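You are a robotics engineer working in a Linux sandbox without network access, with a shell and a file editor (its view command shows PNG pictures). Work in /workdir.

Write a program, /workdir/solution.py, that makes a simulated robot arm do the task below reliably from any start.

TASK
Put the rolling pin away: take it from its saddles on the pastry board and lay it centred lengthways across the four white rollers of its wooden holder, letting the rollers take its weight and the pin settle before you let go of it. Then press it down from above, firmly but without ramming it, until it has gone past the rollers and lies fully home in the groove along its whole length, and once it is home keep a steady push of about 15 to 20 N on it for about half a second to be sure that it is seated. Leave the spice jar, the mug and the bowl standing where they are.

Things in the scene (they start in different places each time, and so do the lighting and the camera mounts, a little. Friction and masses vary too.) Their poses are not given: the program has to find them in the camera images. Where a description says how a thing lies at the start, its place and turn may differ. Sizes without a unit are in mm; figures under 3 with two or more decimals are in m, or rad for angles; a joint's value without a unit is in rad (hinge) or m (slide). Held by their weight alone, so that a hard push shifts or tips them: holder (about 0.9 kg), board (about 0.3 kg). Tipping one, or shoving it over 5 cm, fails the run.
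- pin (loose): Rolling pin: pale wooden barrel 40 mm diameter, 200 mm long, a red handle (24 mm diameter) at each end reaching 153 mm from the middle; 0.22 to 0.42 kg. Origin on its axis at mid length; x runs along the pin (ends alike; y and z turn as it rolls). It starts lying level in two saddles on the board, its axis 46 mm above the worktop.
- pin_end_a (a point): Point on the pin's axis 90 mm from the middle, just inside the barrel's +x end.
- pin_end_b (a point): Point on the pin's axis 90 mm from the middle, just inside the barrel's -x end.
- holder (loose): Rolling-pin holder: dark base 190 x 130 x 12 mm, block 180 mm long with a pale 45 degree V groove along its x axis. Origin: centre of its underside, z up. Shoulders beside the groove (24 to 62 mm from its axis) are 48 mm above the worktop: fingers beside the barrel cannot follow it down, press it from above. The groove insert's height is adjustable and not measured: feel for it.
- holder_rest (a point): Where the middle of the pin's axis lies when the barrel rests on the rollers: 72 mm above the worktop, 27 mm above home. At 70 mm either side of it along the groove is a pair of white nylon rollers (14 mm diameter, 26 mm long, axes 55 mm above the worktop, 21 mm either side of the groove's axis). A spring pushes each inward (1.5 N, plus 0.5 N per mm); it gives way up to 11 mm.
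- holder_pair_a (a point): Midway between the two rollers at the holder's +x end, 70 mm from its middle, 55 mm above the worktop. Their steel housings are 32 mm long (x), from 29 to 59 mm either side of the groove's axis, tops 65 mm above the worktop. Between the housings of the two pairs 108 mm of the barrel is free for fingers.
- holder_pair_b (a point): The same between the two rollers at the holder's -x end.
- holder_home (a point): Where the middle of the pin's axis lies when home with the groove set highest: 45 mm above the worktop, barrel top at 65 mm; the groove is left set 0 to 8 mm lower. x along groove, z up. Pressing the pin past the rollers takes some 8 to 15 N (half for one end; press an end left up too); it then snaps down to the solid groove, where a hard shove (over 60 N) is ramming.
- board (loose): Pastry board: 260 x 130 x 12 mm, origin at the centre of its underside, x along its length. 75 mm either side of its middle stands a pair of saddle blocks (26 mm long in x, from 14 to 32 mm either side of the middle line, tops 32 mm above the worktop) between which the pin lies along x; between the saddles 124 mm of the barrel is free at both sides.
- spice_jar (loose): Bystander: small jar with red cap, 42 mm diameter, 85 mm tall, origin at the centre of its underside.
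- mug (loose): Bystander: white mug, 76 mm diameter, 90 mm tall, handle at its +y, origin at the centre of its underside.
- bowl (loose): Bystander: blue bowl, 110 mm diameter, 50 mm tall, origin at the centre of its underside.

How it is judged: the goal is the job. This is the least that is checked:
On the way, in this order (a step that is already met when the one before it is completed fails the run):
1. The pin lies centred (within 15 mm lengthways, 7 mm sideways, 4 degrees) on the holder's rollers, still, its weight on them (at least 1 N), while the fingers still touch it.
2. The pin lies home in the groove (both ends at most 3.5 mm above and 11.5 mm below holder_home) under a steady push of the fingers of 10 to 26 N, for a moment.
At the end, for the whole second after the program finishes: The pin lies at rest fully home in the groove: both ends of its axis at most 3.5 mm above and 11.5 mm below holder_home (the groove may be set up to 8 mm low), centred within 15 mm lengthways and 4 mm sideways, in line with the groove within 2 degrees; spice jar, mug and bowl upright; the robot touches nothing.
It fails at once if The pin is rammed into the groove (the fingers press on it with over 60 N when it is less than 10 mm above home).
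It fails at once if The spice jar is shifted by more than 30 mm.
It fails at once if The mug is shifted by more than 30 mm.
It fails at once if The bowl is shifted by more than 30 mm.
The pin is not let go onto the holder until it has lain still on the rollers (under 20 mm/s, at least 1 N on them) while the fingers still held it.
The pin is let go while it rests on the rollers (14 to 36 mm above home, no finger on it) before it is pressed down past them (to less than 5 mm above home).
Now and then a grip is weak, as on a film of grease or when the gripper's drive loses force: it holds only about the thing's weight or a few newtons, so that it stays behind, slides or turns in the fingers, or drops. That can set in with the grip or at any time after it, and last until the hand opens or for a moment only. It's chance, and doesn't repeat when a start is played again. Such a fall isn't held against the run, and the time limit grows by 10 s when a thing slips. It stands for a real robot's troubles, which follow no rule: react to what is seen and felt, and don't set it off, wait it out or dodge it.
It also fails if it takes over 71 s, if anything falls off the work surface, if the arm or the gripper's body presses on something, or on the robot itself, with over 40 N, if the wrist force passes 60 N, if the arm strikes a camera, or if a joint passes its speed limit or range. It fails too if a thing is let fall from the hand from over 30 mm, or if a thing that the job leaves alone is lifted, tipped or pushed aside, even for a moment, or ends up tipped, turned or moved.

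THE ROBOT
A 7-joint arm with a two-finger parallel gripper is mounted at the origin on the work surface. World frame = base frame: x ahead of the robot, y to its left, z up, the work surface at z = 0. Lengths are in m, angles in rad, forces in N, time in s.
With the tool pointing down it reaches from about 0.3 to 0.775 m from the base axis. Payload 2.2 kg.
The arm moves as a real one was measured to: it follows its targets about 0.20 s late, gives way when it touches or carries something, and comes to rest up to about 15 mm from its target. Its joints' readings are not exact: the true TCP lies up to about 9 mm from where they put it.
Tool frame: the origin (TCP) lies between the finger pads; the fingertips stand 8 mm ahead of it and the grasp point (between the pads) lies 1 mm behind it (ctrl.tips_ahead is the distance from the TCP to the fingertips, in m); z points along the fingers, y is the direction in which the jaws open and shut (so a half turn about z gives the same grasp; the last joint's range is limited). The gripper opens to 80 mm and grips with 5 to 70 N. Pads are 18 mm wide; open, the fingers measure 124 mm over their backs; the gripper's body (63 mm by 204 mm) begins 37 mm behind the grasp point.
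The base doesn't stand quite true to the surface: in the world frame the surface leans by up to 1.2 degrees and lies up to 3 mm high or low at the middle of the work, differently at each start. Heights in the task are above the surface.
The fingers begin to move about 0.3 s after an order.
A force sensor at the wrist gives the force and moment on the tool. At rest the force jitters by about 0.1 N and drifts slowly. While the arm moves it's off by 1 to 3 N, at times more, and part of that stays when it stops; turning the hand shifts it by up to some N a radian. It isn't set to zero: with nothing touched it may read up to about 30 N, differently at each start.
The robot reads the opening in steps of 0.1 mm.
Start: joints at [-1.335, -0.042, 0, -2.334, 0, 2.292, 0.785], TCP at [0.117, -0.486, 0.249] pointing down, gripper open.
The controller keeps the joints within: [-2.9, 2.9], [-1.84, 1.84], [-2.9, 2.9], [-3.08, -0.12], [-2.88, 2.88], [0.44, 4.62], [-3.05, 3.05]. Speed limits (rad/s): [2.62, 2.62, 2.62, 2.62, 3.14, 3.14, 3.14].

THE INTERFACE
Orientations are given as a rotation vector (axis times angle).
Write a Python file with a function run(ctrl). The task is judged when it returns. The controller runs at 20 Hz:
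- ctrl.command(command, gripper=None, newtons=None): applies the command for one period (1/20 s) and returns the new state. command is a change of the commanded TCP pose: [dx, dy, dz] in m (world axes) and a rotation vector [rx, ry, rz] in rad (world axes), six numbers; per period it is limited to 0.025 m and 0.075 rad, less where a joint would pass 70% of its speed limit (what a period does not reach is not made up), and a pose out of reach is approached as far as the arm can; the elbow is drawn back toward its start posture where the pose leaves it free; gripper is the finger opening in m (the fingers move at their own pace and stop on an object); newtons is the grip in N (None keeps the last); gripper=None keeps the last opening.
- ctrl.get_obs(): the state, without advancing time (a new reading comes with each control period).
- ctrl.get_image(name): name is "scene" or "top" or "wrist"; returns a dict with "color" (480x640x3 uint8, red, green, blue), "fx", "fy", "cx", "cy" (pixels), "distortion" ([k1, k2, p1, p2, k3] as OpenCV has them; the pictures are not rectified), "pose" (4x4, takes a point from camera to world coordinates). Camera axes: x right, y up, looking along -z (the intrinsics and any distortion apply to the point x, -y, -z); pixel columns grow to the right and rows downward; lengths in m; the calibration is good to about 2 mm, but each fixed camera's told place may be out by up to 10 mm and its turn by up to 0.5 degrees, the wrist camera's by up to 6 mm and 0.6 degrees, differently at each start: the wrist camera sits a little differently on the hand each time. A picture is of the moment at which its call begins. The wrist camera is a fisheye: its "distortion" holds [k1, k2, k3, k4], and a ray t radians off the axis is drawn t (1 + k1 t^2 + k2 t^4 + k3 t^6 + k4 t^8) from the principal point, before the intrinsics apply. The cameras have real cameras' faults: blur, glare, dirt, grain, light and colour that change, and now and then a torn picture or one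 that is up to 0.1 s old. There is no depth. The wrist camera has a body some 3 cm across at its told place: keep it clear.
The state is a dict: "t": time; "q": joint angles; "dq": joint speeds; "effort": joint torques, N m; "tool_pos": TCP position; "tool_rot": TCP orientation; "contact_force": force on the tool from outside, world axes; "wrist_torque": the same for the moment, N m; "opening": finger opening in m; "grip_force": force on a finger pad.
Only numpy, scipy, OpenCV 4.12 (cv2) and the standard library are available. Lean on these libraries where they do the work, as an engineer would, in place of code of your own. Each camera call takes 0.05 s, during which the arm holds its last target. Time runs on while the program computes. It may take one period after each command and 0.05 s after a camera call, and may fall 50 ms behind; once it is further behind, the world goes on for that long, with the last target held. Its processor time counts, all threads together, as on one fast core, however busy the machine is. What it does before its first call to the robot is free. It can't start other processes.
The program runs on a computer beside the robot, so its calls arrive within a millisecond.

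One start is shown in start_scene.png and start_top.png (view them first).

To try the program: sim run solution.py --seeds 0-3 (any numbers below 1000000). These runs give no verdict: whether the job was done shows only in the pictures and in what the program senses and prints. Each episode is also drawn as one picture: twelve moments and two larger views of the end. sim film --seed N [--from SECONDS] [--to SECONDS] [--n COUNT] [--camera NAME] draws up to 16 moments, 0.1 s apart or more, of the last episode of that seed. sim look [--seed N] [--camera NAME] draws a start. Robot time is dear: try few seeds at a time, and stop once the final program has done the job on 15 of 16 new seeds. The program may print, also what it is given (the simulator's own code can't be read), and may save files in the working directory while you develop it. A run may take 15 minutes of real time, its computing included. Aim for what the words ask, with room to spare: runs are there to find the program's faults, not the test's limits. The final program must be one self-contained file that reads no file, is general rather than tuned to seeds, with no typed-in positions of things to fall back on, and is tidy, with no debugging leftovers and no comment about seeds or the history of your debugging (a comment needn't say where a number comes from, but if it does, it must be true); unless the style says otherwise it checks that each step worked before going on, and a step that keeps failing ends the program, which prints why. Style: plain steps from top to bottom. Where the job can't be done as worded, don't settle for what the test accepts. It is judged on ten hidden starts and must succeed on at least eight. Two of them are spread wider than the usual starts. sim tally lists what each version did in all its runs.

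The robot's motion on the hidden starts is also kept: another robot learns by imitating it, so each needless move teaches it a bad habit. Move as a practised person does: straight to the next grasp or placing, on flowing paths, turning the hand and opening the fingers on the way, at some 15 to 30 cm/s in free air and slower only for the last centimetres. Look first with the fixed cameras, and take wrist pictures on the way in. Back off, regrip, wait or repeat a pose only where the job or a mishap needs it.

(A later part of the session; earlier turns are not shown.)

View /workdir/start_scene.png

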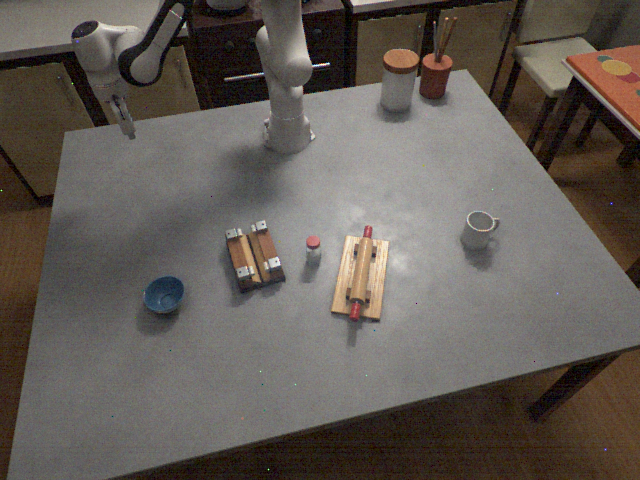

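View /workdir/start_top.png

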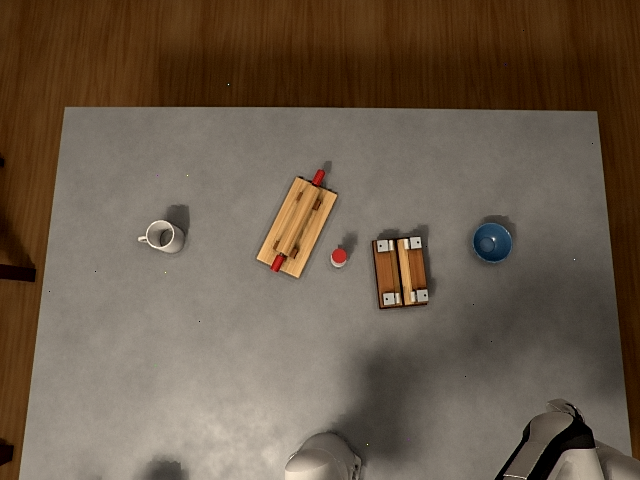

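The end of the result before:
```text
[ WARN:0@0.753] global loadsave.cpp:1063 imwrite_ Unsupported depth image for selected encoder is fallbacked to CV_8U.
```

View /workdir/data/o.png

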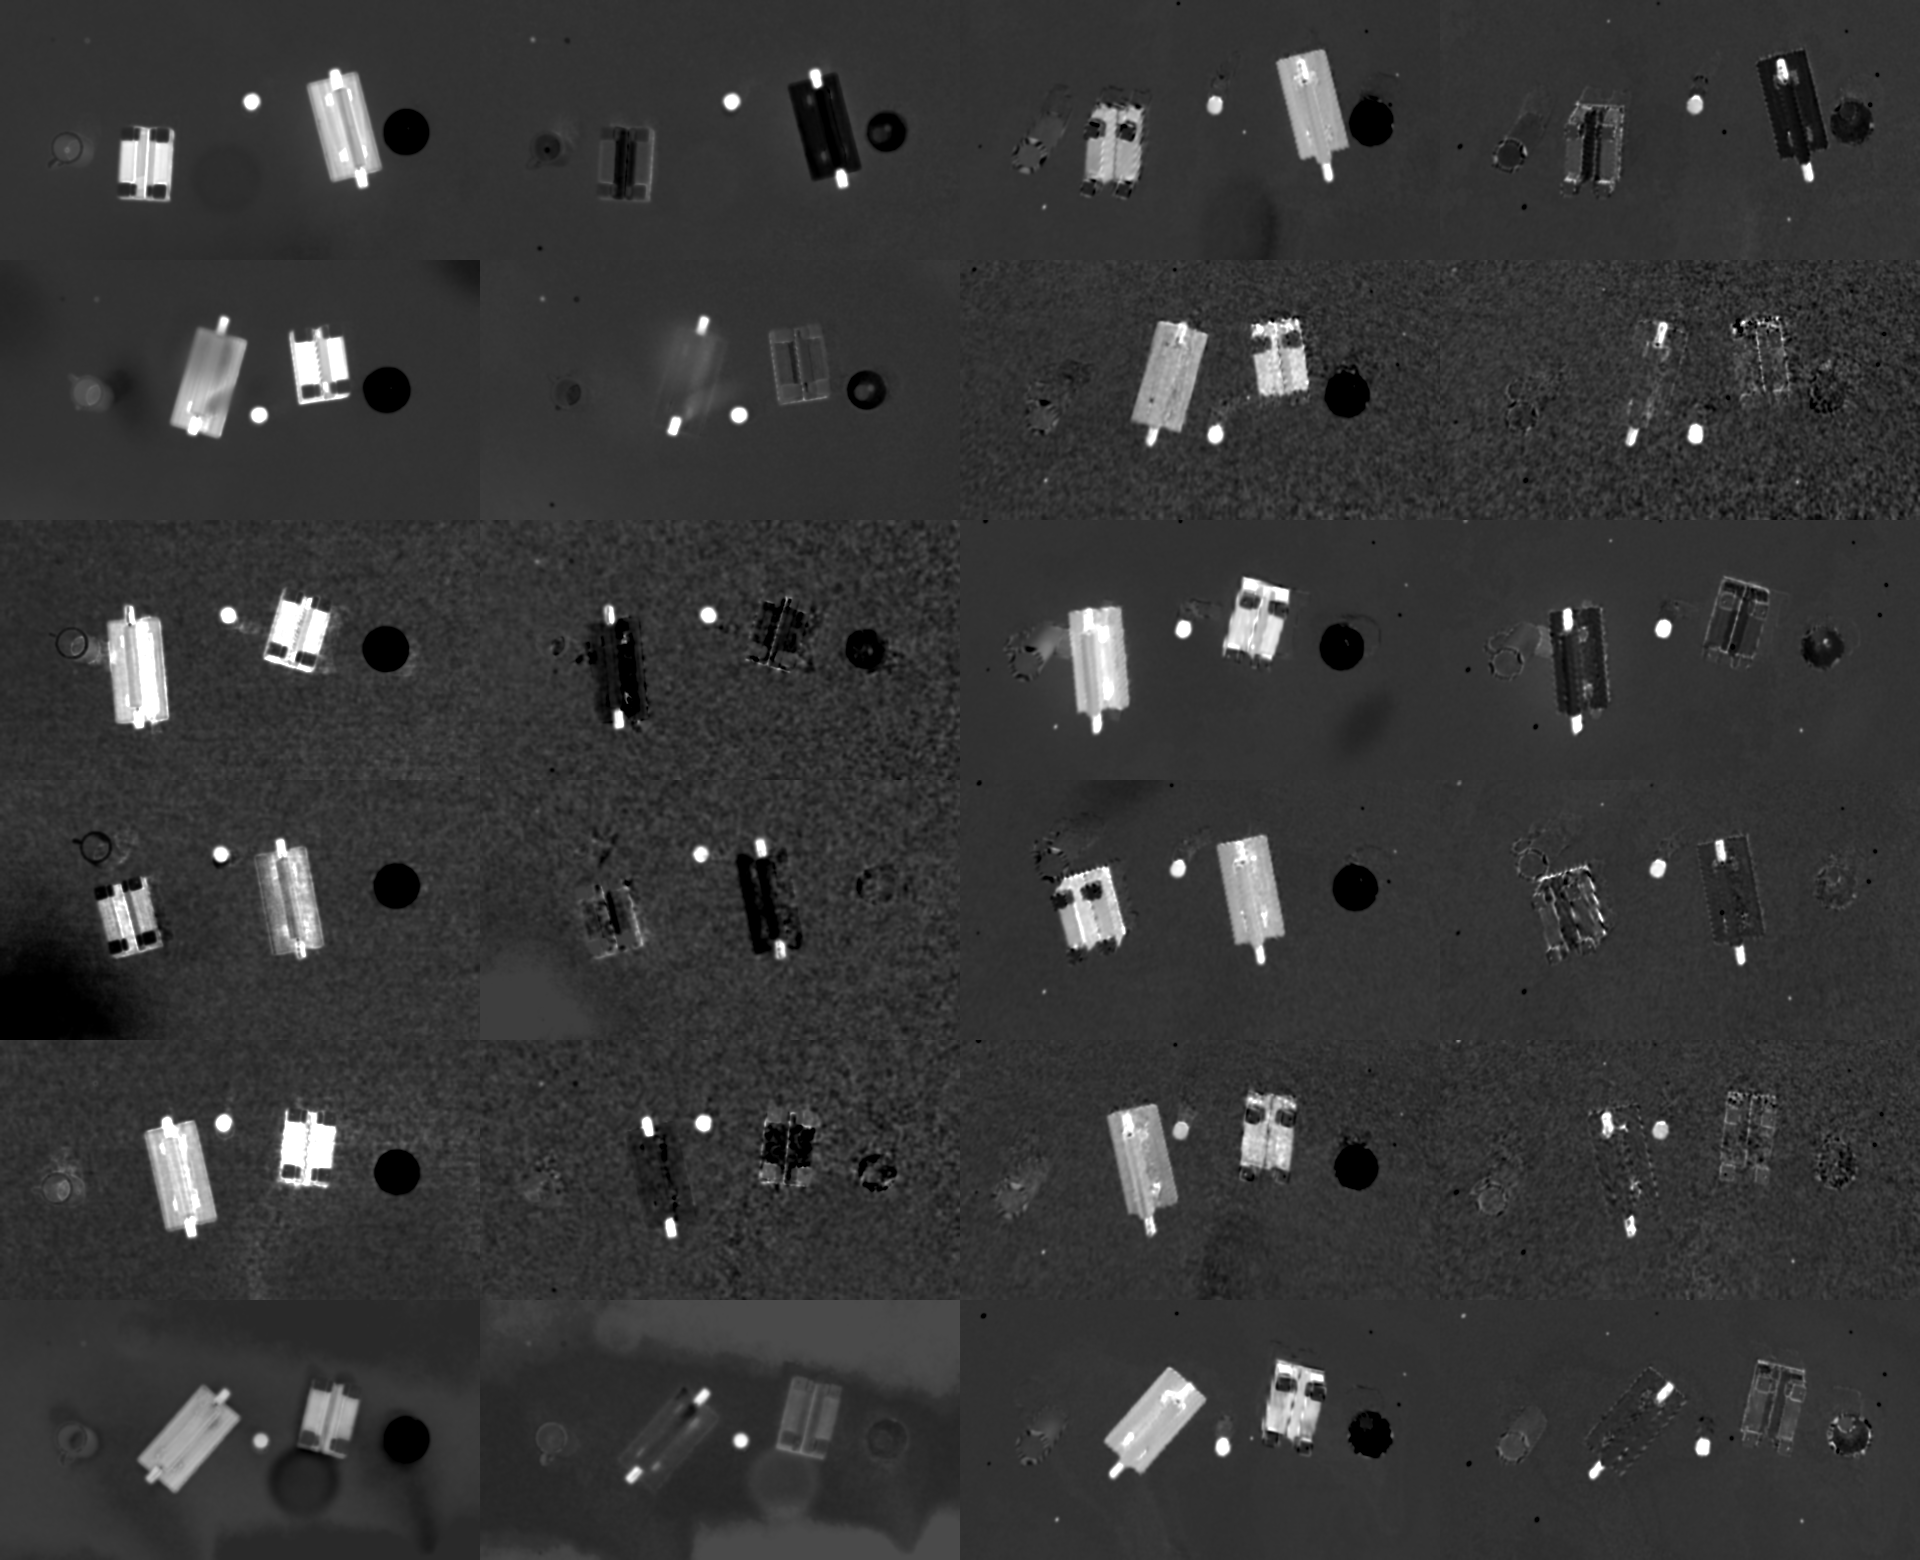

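```bash
cd /workdir; cat >> dev/geo.py <<'E'

CELL=.003
XS=np.arange(.15,.87,CELL); YS=np.arange(-.63,.63,CELL)
def plan(view,z):
    X,Y=np.meshgrid(XS[::8],YS[::8],indexing='ij')
    uv=view.project(np.dstack([X,Y,np.full_like(X,z)])).astype(np.float32)
    uv=cv2.warpAffine(uv,np.array([[8.,0,0],[0,8,0]]),(len(YS),len(XS)),borderMode=cv2.BORDER_REPLICATE)
    o=cv2.remap(view.rgb,uv,None,cv2.INTER_LINEAR,borderMode=cv2.BORDER_REPLICATE).astype(np.float32)
    L=np.log(cv2.GaussianBlur(o,(0,0),.8)+8); L-=np.median(L[::4,::4],axis=(0,1))
    return L[...,0]-L[...,2], L[...,0]-2*L[...,1]+L[...,2], L.mean(2)
def cell_xy(ij): return np.array([XS[0],YS[0]])+CELL*np.asarray(ij)
def find_pin(view,z=.046):
    wood,red,_=plan(view,z)
    red=cv2.medianBlur(red,5)
    n,lab,st,cen=cv2.connectedComponentsWithStats((red>.3*np.sort(red,axis=None)[-150]+.08).astype(np.uint8))
    B=[cen[i,::-1] for i in range(1,n) if 40<st[i,4]<350]
    best=None
    for i,a in enumerate(B):
        for b in B[:i]:
            d=np.linalg.norm(a-b)*CELL
            line=np.round(np.linspace(a,b,30)[6:-6]).astype(int)
            sc=np.percentile(wood[tuple(line.T)],15)
            if abs(d-.262)<.025 and sc>.15 and (best is None or sc>best[0]): best=sc,cell_xy(a),cell_xy(b),d
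    if best is None: return None
    _,a,b,d=best
    return np.r_[(a+b)/2,np.arctan((a-b)[1]/(a-b)[0]),d,best[0]]
def holder_template(yaw):
    g=np.arange(-40,41)*CELL; X,Y=np.meshgrid(g,g,indexing='ij')
    x=abs(X*np.cos(yaw)+Y*np.sin(yaw)); y=abs(-X*np.sin(yaw)+Y*np.cos(yaw))
    return cv2.GaussianBlur(((x<.09)&(y<.062)&~((x>.054)&(y>.014))).astype(np.float32),(0,0),1)
def find_holder(view):
    wood,_,_=plan(view,.056); wood=np.clip(wood,0,None)
    def match(img,yaws,k):
        best=(-1,)
        for a in yaws:
            t=holder_template(a)[::k,::k]
            r=cv2.matchTemplate(img[::k,::k],t,cv2.TM_CCOEFF_NORMED)
            _,s,_,loc=cv2.minMaxLoc(r)
            best=max(best,(s,loc[1]*k,loc[0]*k,a))
        return best
    s,i,j,a=match(wood,np.radians(np.arange(-90,90,10)),2)
    i=max(i-5,0);j=max(j-5,0)
    s,di,dj,a=match(wood[i:i+91,j:j+91],a+np.radians(np.arange(-8,9,1)),1)
    return np.r_[cell_xy([i+di+40,j+dj+40]),a,s]
E
cat > dev/o3.py <<'E'
import pickle,glob,sys,time; sys.path.insert(0,'dev')
from geo import *
np.set_printoptions(precision=3,suppress=True,linewidth=200)
fs=sorted(glob.glob('data/cap_*'),key=lambda f:int(f.split('_')[1]))
for f in fs:
  d=pickle.load(open(f,'rb'));t=time.time()
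  V=[View(d[n][0]) for n in ('top','scene')]
  print(*[find_pin(v) for v in V],*[find_holder(v) for v in V],round(time.time()-t,2))
E
python3 dev/o3.py
```

```text
[ 0.532 -0.273  0.25   0.263  0.387] [ 0.541 -0.288  0.25   0.265  0.438] [ 0.444  0.237 -0.052  0.938] [0.45  0.219 0.035 0.752] 0.07
[ 0.564  0.08  -0.274  0.264  0.308] [ 0.532  0.087 -0.279  0.272  0.409] [0.711 0.489 1.012 0.   ] [ 0.576 -0.201  0.157  0.767] 0.06
[ 0.489 -0.298 -0.003  0.262  0.571] [ 0.491 -0.292  0.003  0.26   0.485] [ 0.63   0.09  -0.227  0.847] [ 0.627  0.093 -0.175  0.74 ] 0.05
[ 0.517 -0.268 -0.406  0.258  0.47 ] [ 0.519 -0.274 -0.388  0.265  0.339] [ 0.519  0.165 -0.297  0.949] [ 0.606 -0.291 -0.593  0.689] 0.05
[ 0.537  0.291 -0.096  0.261  0.621] [ 0.519  0.297 -0.091  0.27   0.438] [ 0.603 -0.198 -0.209  0.918] [ 0.594 -0.201 -0.192  0.783] 0.05
[0.485 0.267 0.084 0.267 0.585] [0.464 0.274 0.088 0.265 0.493] [ 0.582 -0.147 -0.297  0.855] [ 0.57  -0.135 -0.297  0.726] 0.06
[0.516 0.211 0.362 0.263 0.674] [0.529 0.207 0.356 0.26  0.4  ] [ 0.645 -0.084 -0.087  0.898] [ 0.648 -0.084 -0.07   0.771] 0.05
[ 0.542 -0.223 -0.661  0.262  0.698] [ 0.532 -0.213 -0.667  0.266  0.54 ] [0.495 0.255 0.209 0.864] [0.483 0.267 0.227 0.746] 0.06
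[ 0.556 -0.127  0.189  0.262  0.316] [ 0.538 -0.125  0.186  0.269  0.495] [0.513 0.285 0.262 0.86 ] [ 0.504 -0.138  0.14   0.717] 0.05
[0.509 0.155 0.224 0.263 0.554] [0.505 0.157 0.223 0.264 0.4  ] [ 0.588 -0.171 -0.105  0.902] [ 0.588 -0.168 -0.087  0.812] 0.05
[ 0.513  0.133 -0.719  0.26   0.397] [ 0.515  0.128 -0.723  0.263  0.513] [ 0.564 -0.225 -0.227  0.952] [ 0.561 -0.228 -0.297  0.723] 0.05
[ 0.526  0.103 -0.005  0.26   0.657] [ 0.523  0.114 -0.007  0.266  0.478] [ 0.582 -0.267  0.209  0.891] [ 0.588 -0.264  0.227  0.837] 0.06
```

```bash
cd /workdir; cat > dev/rec.py <<'E'
import pickle, numpy as np, time
class Rec:
    def __init__(s,c): s.c=c; s.log=[]; s.ims=[]; s.tips_ahead=c.tips_ahead; s.MotionError=c.MotionError; s.notes=[]
    def get_obs(s): return s.c.get_obs()
    def command(s,cmd,gripper=None,newtons=None):
        o=s.c.command(cmd,gripper=gripper,newtons=newtons); s.log.append((np.array(cmd),gripper,newtons,o)); return o
    def get_image(s,n):
        o=s.c.get_obs(); im=s.c.get_image(n); s.ims.append((n,o,im)); return im
    def save(s,name): pickle.dump(dict(log=s.log,ims=s.ims,notes=s.notes),open(name,'wb'))
E
cat dev/geo.py dev/rec.py > dev/probe.py; cat >> dev/probe.py <<'E'
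def run(c):
    c=Rec(c); o=c.get_obs()
    V=[View(c.get_image(n)) for n in ('top','scene')]; c.get_image('wrist')
    pin=(find_pin(V[0])+find_pin(V[1]))/2; h=find_holder(V[0])
    print(pin,h)
    S=dict(p=np.array(o['tool_pos']),R=Rot.from_rotvec(o['tool_rot']))
    def down(y): return Rot.from_euler('z',y)*Rot.from_euler('x',np.pi)
    def go(p,R,T,g=None,n=None,hold=10):
        p0,R0=S['p'],S['R']; N=int(T*20); rv=(R*R0.inv()).as_rotvec(); last=0
        for i in range(1,N+1):
            u=i/N; s=u**3*(10-15*u+6*u*u)
            c.command(np.r_[(np.array(p)-p0)*(s-last),rv*(s-last)],g,n); last=s
        S['p'],S['R']=np.array(p),R
        for i in range(hold): o=c.command(np.zeros(6))
        o=c.get_obs(); print(round(o['t'],2),'err',np.round((o['tool_pos']-S['p'])*1e3,1),np.round(np.degrees((Rot.from_rotvec(o['tool_rot'])*R.inv()).as_rotvec()),2),np.round(o['contact_force'],2),np.round(o['wrist_torque'],3),o['opening'],o['grip_force'])
        c.get_image('wrist')
    Rp,Rh=down(pin[2]),down(h[2])
    go([*pin[:2],.16],Rp,3,hold=20)
    go([*pin[:2],.10],Rp,1)
    go([*pin[:2],.048],Rp,1)
    go([*pin[:2],.048],Rp,.5,0.0,40)
    go([*pin[:2],.16],Rp,1)
    go([*h[:2],.16],Rh,2.5)
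    go([*h[:2],.12],Rh,1)
    go([*h[:2],.09],Rh,1)
    go([*h[:2],.068],Rh,2)
    go([*h[:2],.068],Rh,.5,.07)
    go([*h[:2],.125],Rh,1)
    c.get_image('top');c.get_image('scene')
    go([*h[:2],.125],Rh,.5,0.)
    go([*h[:2],.055],Rh,5)
    go([*h[:2],.16],Rh,1)
    c.save('/workdir/data/probe_%d.pkl'%(pin[0]*1e3))
E
sim run dev/probe.py --seeds 0; ls data pics
```

```text
seed 0: ran (30.75 s)
  peaks (forces smoothed over 0.04 s; joint_speed as a share of its limit): {'wrist_N': 10.43, 'joint_speed': 0.49}
  printed:
    [ 0.54772299  0.08391423 -0.27414043  0.26759366  0.36434847] [0.711      0.489      1.01229097 0.        ]
    4.15 err [-2.9 -2.4 -3.3] [-0.74 -0.41  0.08] [  3.19   9.46 -16.53] [ 0.258 -0.044  0.017] 0.08046 0.0
    5.7 err [-5.7 -2.4 -0.8] [-0.95  0.78 -0.29] [  3.24   9.33 -16.55] [ 0.261 -0.091  0.015] 0.08046 0.0
    7.25 err [-6.1 -2.1  1.4] [-0.7   0.76 -0.29] [  3.2    9.5  -16.66] [ 0.25  -0.078  0.008] 0.08046 0.0
    8.3 err [-6.  -1.7  1.1] [-0.67  0.8  -0.28] [  3.3    9.61 -15.8 ] [0.269 0.002 0.011] 0.039285 39.99572217464447
    9.85 err [  2.1  -1.5 -10.4] [-0.94  0.19 -0.33] [  3.51   9.09 -20.39] [ 0.275 -0.007  0.006] 0.039285 39.99604403972626
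    12.9 err [-36.9 -48.5 -13.4] [-0.76 -0.13 -5.63] [  3.26   7.41 -20.88] [ 0.105 -0.195 -0.082] 0.039285 39.995335936546326
    14.45 err [-37.  -47.9 -10. ] [-0.67 -0.18 -5.55] [  3.01   7.46 -20.47] [ 0.134 -0.184 -0.074] 0.039285 39.99545753002167
    16.0 err [-37.8 -49.1  -9.9] [-0.8 -0.  -5.6] [  3.22   7.71 -20.49] [ 0.14  -0.2   -0.075] 0.039285 39.99541640281677
    18.55 err [-40.2 -50.7  -9.2] [-1.02  0.31 -5.59] [  3.35   7.46 -20.43] [ 0.14  -0.216 -0.078] 0.039285 39.99512851238251
    19.6 err [-37.1 -48.4  -2. ] [-0.47 -0.39 -5.59] [  3.28   7.65 -16.61] [ 0.171 -0.212 -0.073] 0.070065 0.0
    21.15 err [-30.8 -42.7  -6.5] [ 0.66 -2.06 -5.43] [  3.3    7.55 -16.57] [ 0.12  -0.14  -0.062] 0.070065 0.0
    22.3 err [-30.8 -42.7  -6.6] [ 0.66 -2.06 -5.43] [  3.11   7.6  -16.49] [ 0.118 -0.136 -0.064] 0.00432 0.0
    27.85 err [-35.5 -48.4   6.5] [-0.36 -0.93 -5.54] [  1.73   5.44 -12.4 ] [-0.235  0.09  -0.061] 0.000405 2.155144801363349
    29.4 err [-31.8 -43.9  -5.3] [ 0.47 -2.03 -5.46] [  3.19   7.3  -16.62] [ 0.126 -0.151 -0.067] 0.000405 0.0
seed 0 drawn, picture: /workdir/pics/film_13_0.png
1 run
data:
cap_0_49519.pkl
cap_10_71016.pkl
cap_11_71172.pkl
cap_1_49605.pkl
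cap_2_60629.pkl
cap_3_60800.pkl
cap_4_60942.pkl
cap_5_60942.pkl
cap_6_66418.pkl
cap_7_66464.pkl
cap_8_66854.pkl
cap_9_67022.pkl
f.png
m_scene.png
m_top.png
m_wrist.png
o.png
probe_547.pkl

pics:
film_13_0.png
```

View /workdir/pics/film_13_0.png

```bash
cd /workdir; cat > dev/plot.py <<'E'
import numpy as np, cv2
def plot(series,name,W=1500,H=220):
    out=[]
    cols=[(0,0,220),(0,150,0),(220,0,0),(0,150,200),(150,0,150),(0,0,0),(120,120,0)]
    for title,t,Y in series:
        Y=np.asarray(Y,float).reshape(len(t),-1); t=np.asarray(t); im=np.full((H,W,3),255,np.uint8)
        lo,hi=np.nanmin(Y),np.nanmax(Y); hi+=1e-9
        X=lambda x:(60+(x-t[0])/(t[-1]-t[0])*(W-70)); Z=lambda y:H-15-(y-lo)/(hi-lo)*(H-30)
        for s in range(int(t[0])+1,int(t[-1])+1): cv2.line(im,(int(X(s)),0),(int(X(s)),H),(225,)*3); cv2.putText(im,str(s),(int(X(s)),H-2),0,.35,(0,0,0))
        for v in np.linspace(lo,hi,5): cv2.line(im,(60,int(Z(v))),(W,int(Z(v))),(225,)*3); cv2.putText(im,'%.3g'%v,(0,int(Z(v))),0,.4,(0,0,0))
        for k in range(Y.shape[1]): cv2.polylines(im,[np.c_[X(t),Z(Y[:,k])].astype(np.int32)],False,cols[k],1,cv2.LINE_AA)
        cv2.putText(im,title,(70,12),0,.45,(0,0,0)); out.append(im)
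    cv2.imwrite(name,np.vstack(out))
if __name__=='__main__':
    import pickle,sys
    from scipy.spatial.transform import Rotation as Rot
    d=pickle.load(open(sys.argv[1],'rb')); L=d['log']
    g=lambda k:np.array([l[3][k] for l in L]); t=g('t'); P=g('tool_pos')
    cmd=d['ims'][0][1]['tool_pos']+np.cumsum([l[0][:3] for l in L],0)
    R=Rot.from_rotvec(g('tool_rot')).as_matrix()
    m=np.ones(len(t),bool)
    if len(sys.argv)>2: m=(t>float(sys.argv[2]))&(t<float(sys.argv[3]))
    sp=np.linalg.norm(np.gradient(P,t,axis=0),axis=1)
    S=[('z, cmd z mm',np.c_[P[:,2],cmd[:,2]]*1e3),('xy-final mm',(P[:,:2]-P[m][-1,:2])*1e3),('pos-cmd mm',np.clip((P-cmd)*1e3,-30,30)),('speed',sp),('tilt deg',np.degrees(R[:,:2,2])),('F',g('contact_force')-g('contact_force')[0]),('M',g('wrist_torque')-g('wrist_torque')[0]),('open,grip',np.c_[g('opening')*1e3,g('grip_force')])]
    plot([(a,t[m],b[m]) for a,b in S],'data/p.png',H=190)
E
python3 dev/plot.py data/probe_547.pkl
```

View /workdir/data/p.png

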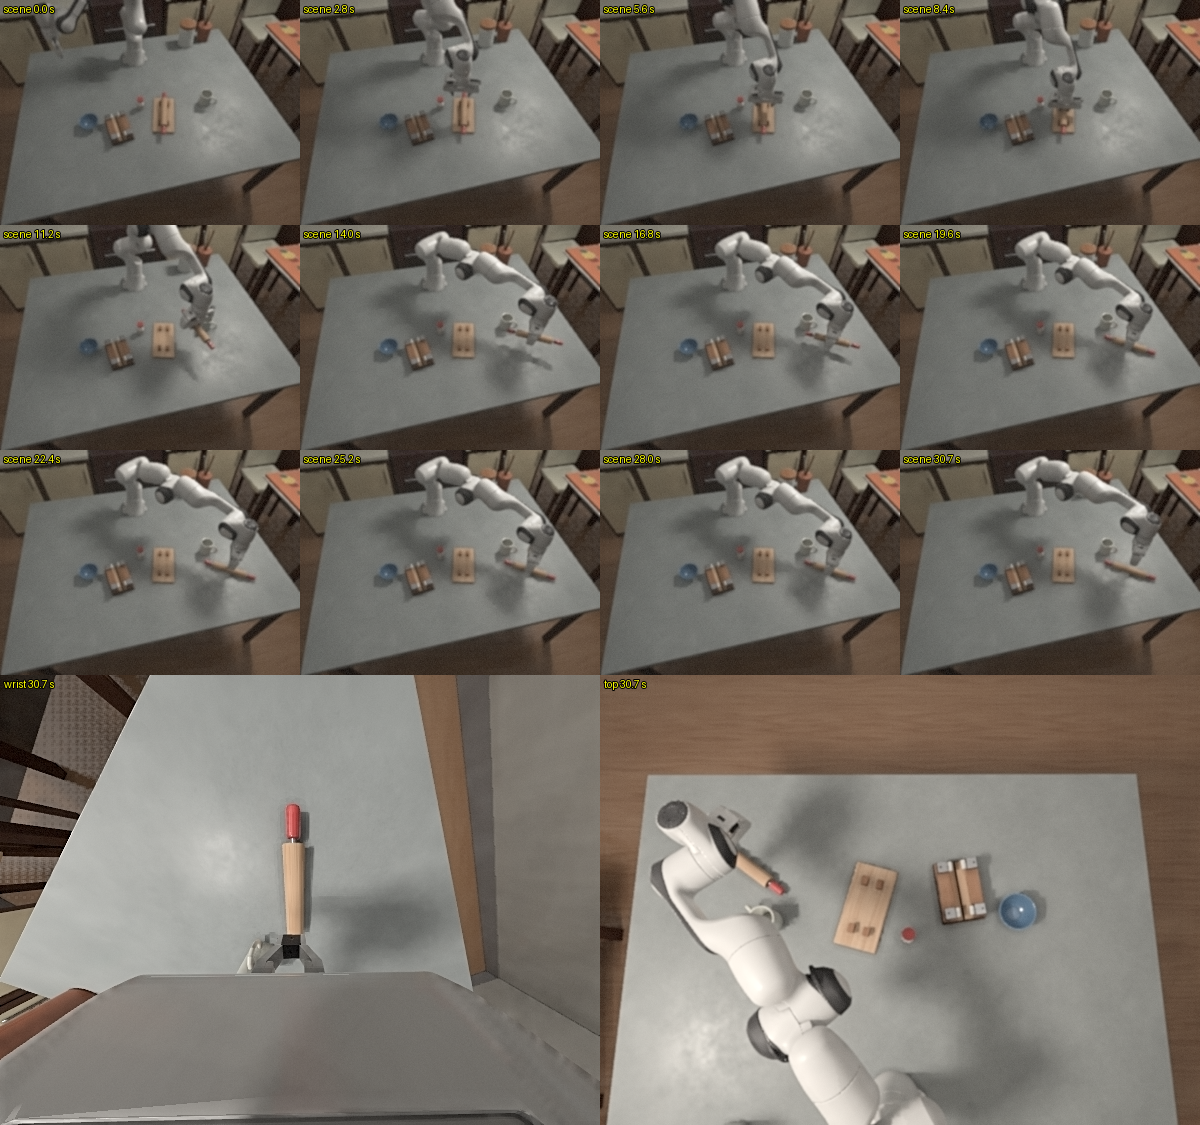

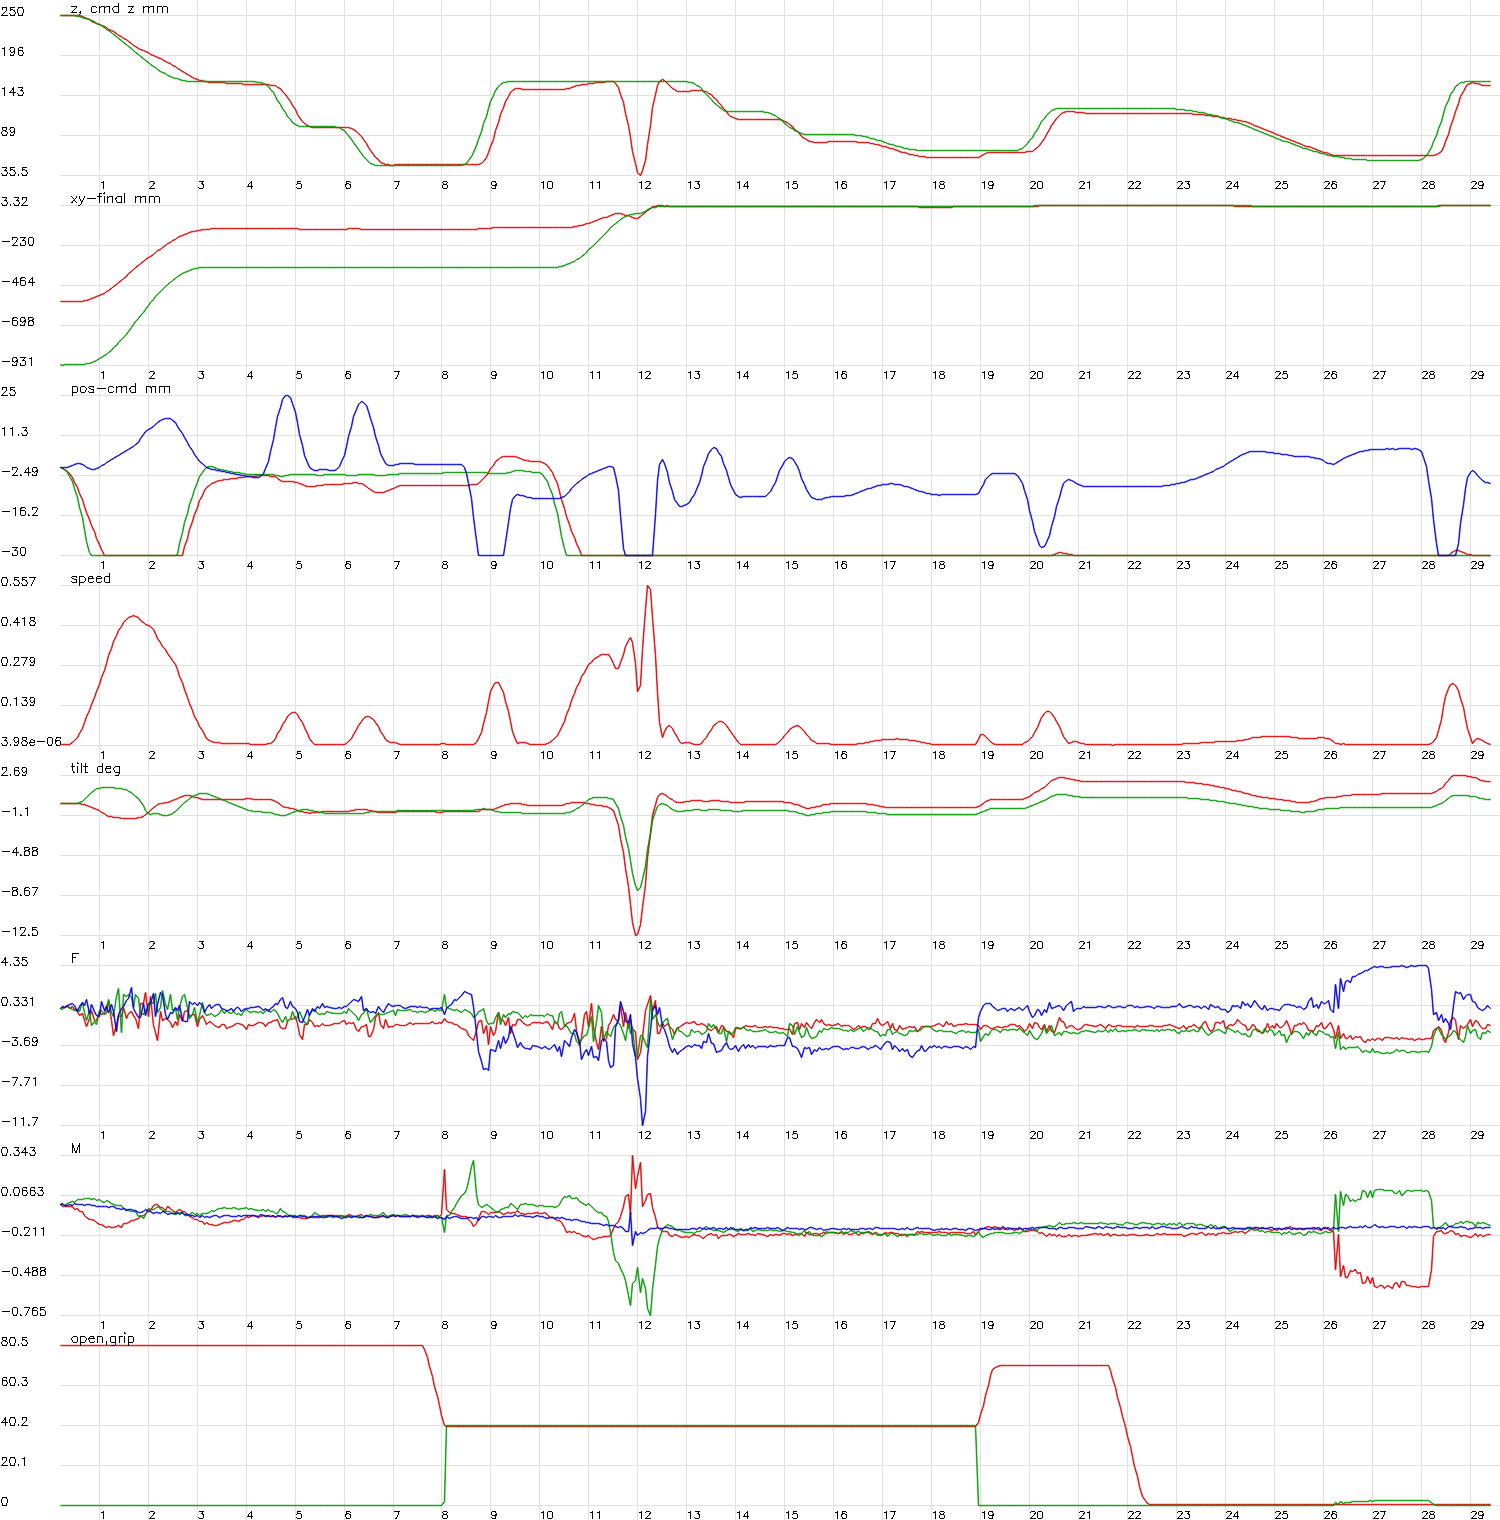

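```bash
cd /workdir; sed -i 's/wood=np.clip(wood,0,None)/wood=np.clip(wood,0,None)+np.float32(.1)*(np.indices(wood.shape).sum(0)\/\/2%2).astype(np.float32)/' dev/geo.py; python3 dev/o3.py | head -3; tail -n +$(grep -n '^def run' dev/probe.py | cut -d: -f1) dev/probe.py > dev/probe_run.py; sed -i 's/    print(pin,h)/    print(pin,h); assert h[3]>.7/; s/go(\[\*h\[:2\],.055\],Rh,5)/go([*h[:2],.035],Rh,7)/; s/,.068\]/,.074]/' dev/probe_run.py; cat dev/geo.py dev/rec.py dev/probe_run.py > dev/probe.py; mv data/probe_547.pkl data/drop.pkl; sim run dev/probe.py --seeds 0; python3 dev/plot.py data/probe_54*.pkl 12 33
cat > dev/w.py <<'E'
import pickle,sys,cv2,numpy as np
d=pickle.load(open(sys.argv[1],'rb')); ims=[im['color'] for n,o,im in d['ims'] if n=='wrist'][1:13]
cv2.imwrite('data/w.png',np.vstack([np.hstack(ims[i:i+3]) for i in range(0,12,3)])[:,:,::-1])
E
python3 dev/w.py data/probe_54*.pkl
```

View /workdir/data/p.png

View /workdir/data/w.png

```text
[ 0.532 -0.273  0.25   0.263  0.387] [ 0.541 -0.288  0.25   0.265  0.438] [ 0.444  0.237 -0.052  0.923] [0.45  0.219 0.035 0.729] 0.07
[ 0.564  0.08  -0.274  0.264  0.308] [ 0.532  0.087 -0.279  0.272  0.409] [ 0.597 -0.201  0.14   0.874] [ 0.576 -0.201  0.157  0.753] 0.06
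[ 0.489 -0.298 -0.003  0.262  0.571] [ 0.491 -0.292  0.003  0.26   0.485] [ 0.63   0.09  -0.227  0.84 ] [ 0.627  0.093 -0.175  0.731] 0.06
seed 0: ran (32.75 s)
  peaks (forces smoothed over 0.04 s; joint_speed as a share of its limit): {'wrist_N': 23.77, 'joint_speed': 0.27}
  printed:
    [ 0.54772299  0.08391423 -0.27414043  0.26759366  0.36434847] [ 0.597      -0.201       0.13962634  0.87401384]
    4.15 err [-2.9 -2.4 -3.3] [-0.74 -0.41  0.08] [  3.19   9.46 -16.53] [ 0.258 -0.044  0.017] 0.08046 0.0
    5.7 err [-5.7 -2.4 -0.8] [-0.95  0.78 -0.29] [  3.24   9.33 -16.55] [ 0.261 -0.091  0.015] 0.08046 0.0
    7.25 err [-6.1 -2.1  1.4] [-0.7   0.76 -0.29] [  3.2    9.5  -16.66] [ 0.25  -0.078  0.008] 0.08046 0.0
    8.3 err [-6.  -1.7  1.1] [-0.67  0.8  -0.28] [  3.3    9.61 -15.8 ] [0.269 0.002 0.011] 0.039285 39.99572217464447
    9.85 err [  2.1  -1.5 -10.4] [-0.94  0.19 -0.33] [  3.51   9.09 -20.39] [ 0.275 -0.007  0.006] 0.039285 39.99604403972626
    12.9 err [-6.5  1.5 -8.5] [-1.31  0.42 -0.37] [  3.25   8.98 -20.54] [ 0.187 -0.052 -0.034] 0.039285 39.9957150220871
    14.45 err [-8.7  3.  -7. ] [-0.69  1.6  -0.31] [  2.88   8.65 -20.48] [ 0.166 -0.101 -0.031] 0.039285 39.99574899673462
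    16.0 err [-8.8  3.3 -6.3] [-0.54  1.56 -0.29] [  3.13   8.98 -20.51] [ 0.164 -0.103 -0.032] 0.039285 39.995707869529724
    18.55 err [-6.6 -1.2  3.9] [-0.69  0.93 -0.63] [  2.93   7.09 -15.69] [-0.162 -0.045 -0.042] 0.039285 39.993926882743835
    19.6 err [-6.2  2.5  1.5] [-0.48  1.01 -0.36] [  3.05   8.77 -16.67] [ 0.166 -0.125 -0.026] 0.070065 0.0
    21.15 err [ 3.  -0.6 -4.6] [-0.89 -0.29 -0.42] [  3.     8.9  -16.51] [ 0.177 -0.068 -0.015] 0.070065 0.0
    22.3 err [ 3.  -0.6 -4.6] [-0.89 -0.29 -0.42] [  2.85   8.98 -16.43] [ 0.175 -0.062 -0.016] 0.00432 0.0
    29.85 err [-3.4  1.9 38.1] [-0.46  0.87 -0.36] [-5.54 11.76  5.38] [ 0.799  1.846 -0.03 ] 0.000405 10.662829577922821
    31.4 err [ 4.2 -0.7 -1.1] [-0.85 -0.35 -0.46] [  3.3    8.63 -16.66] [ 0.17  -0.08  -0.025] 0.000405 0.0
seed 0 drawn, picture: /workdir/pics/film_14_0.png
1 run
```

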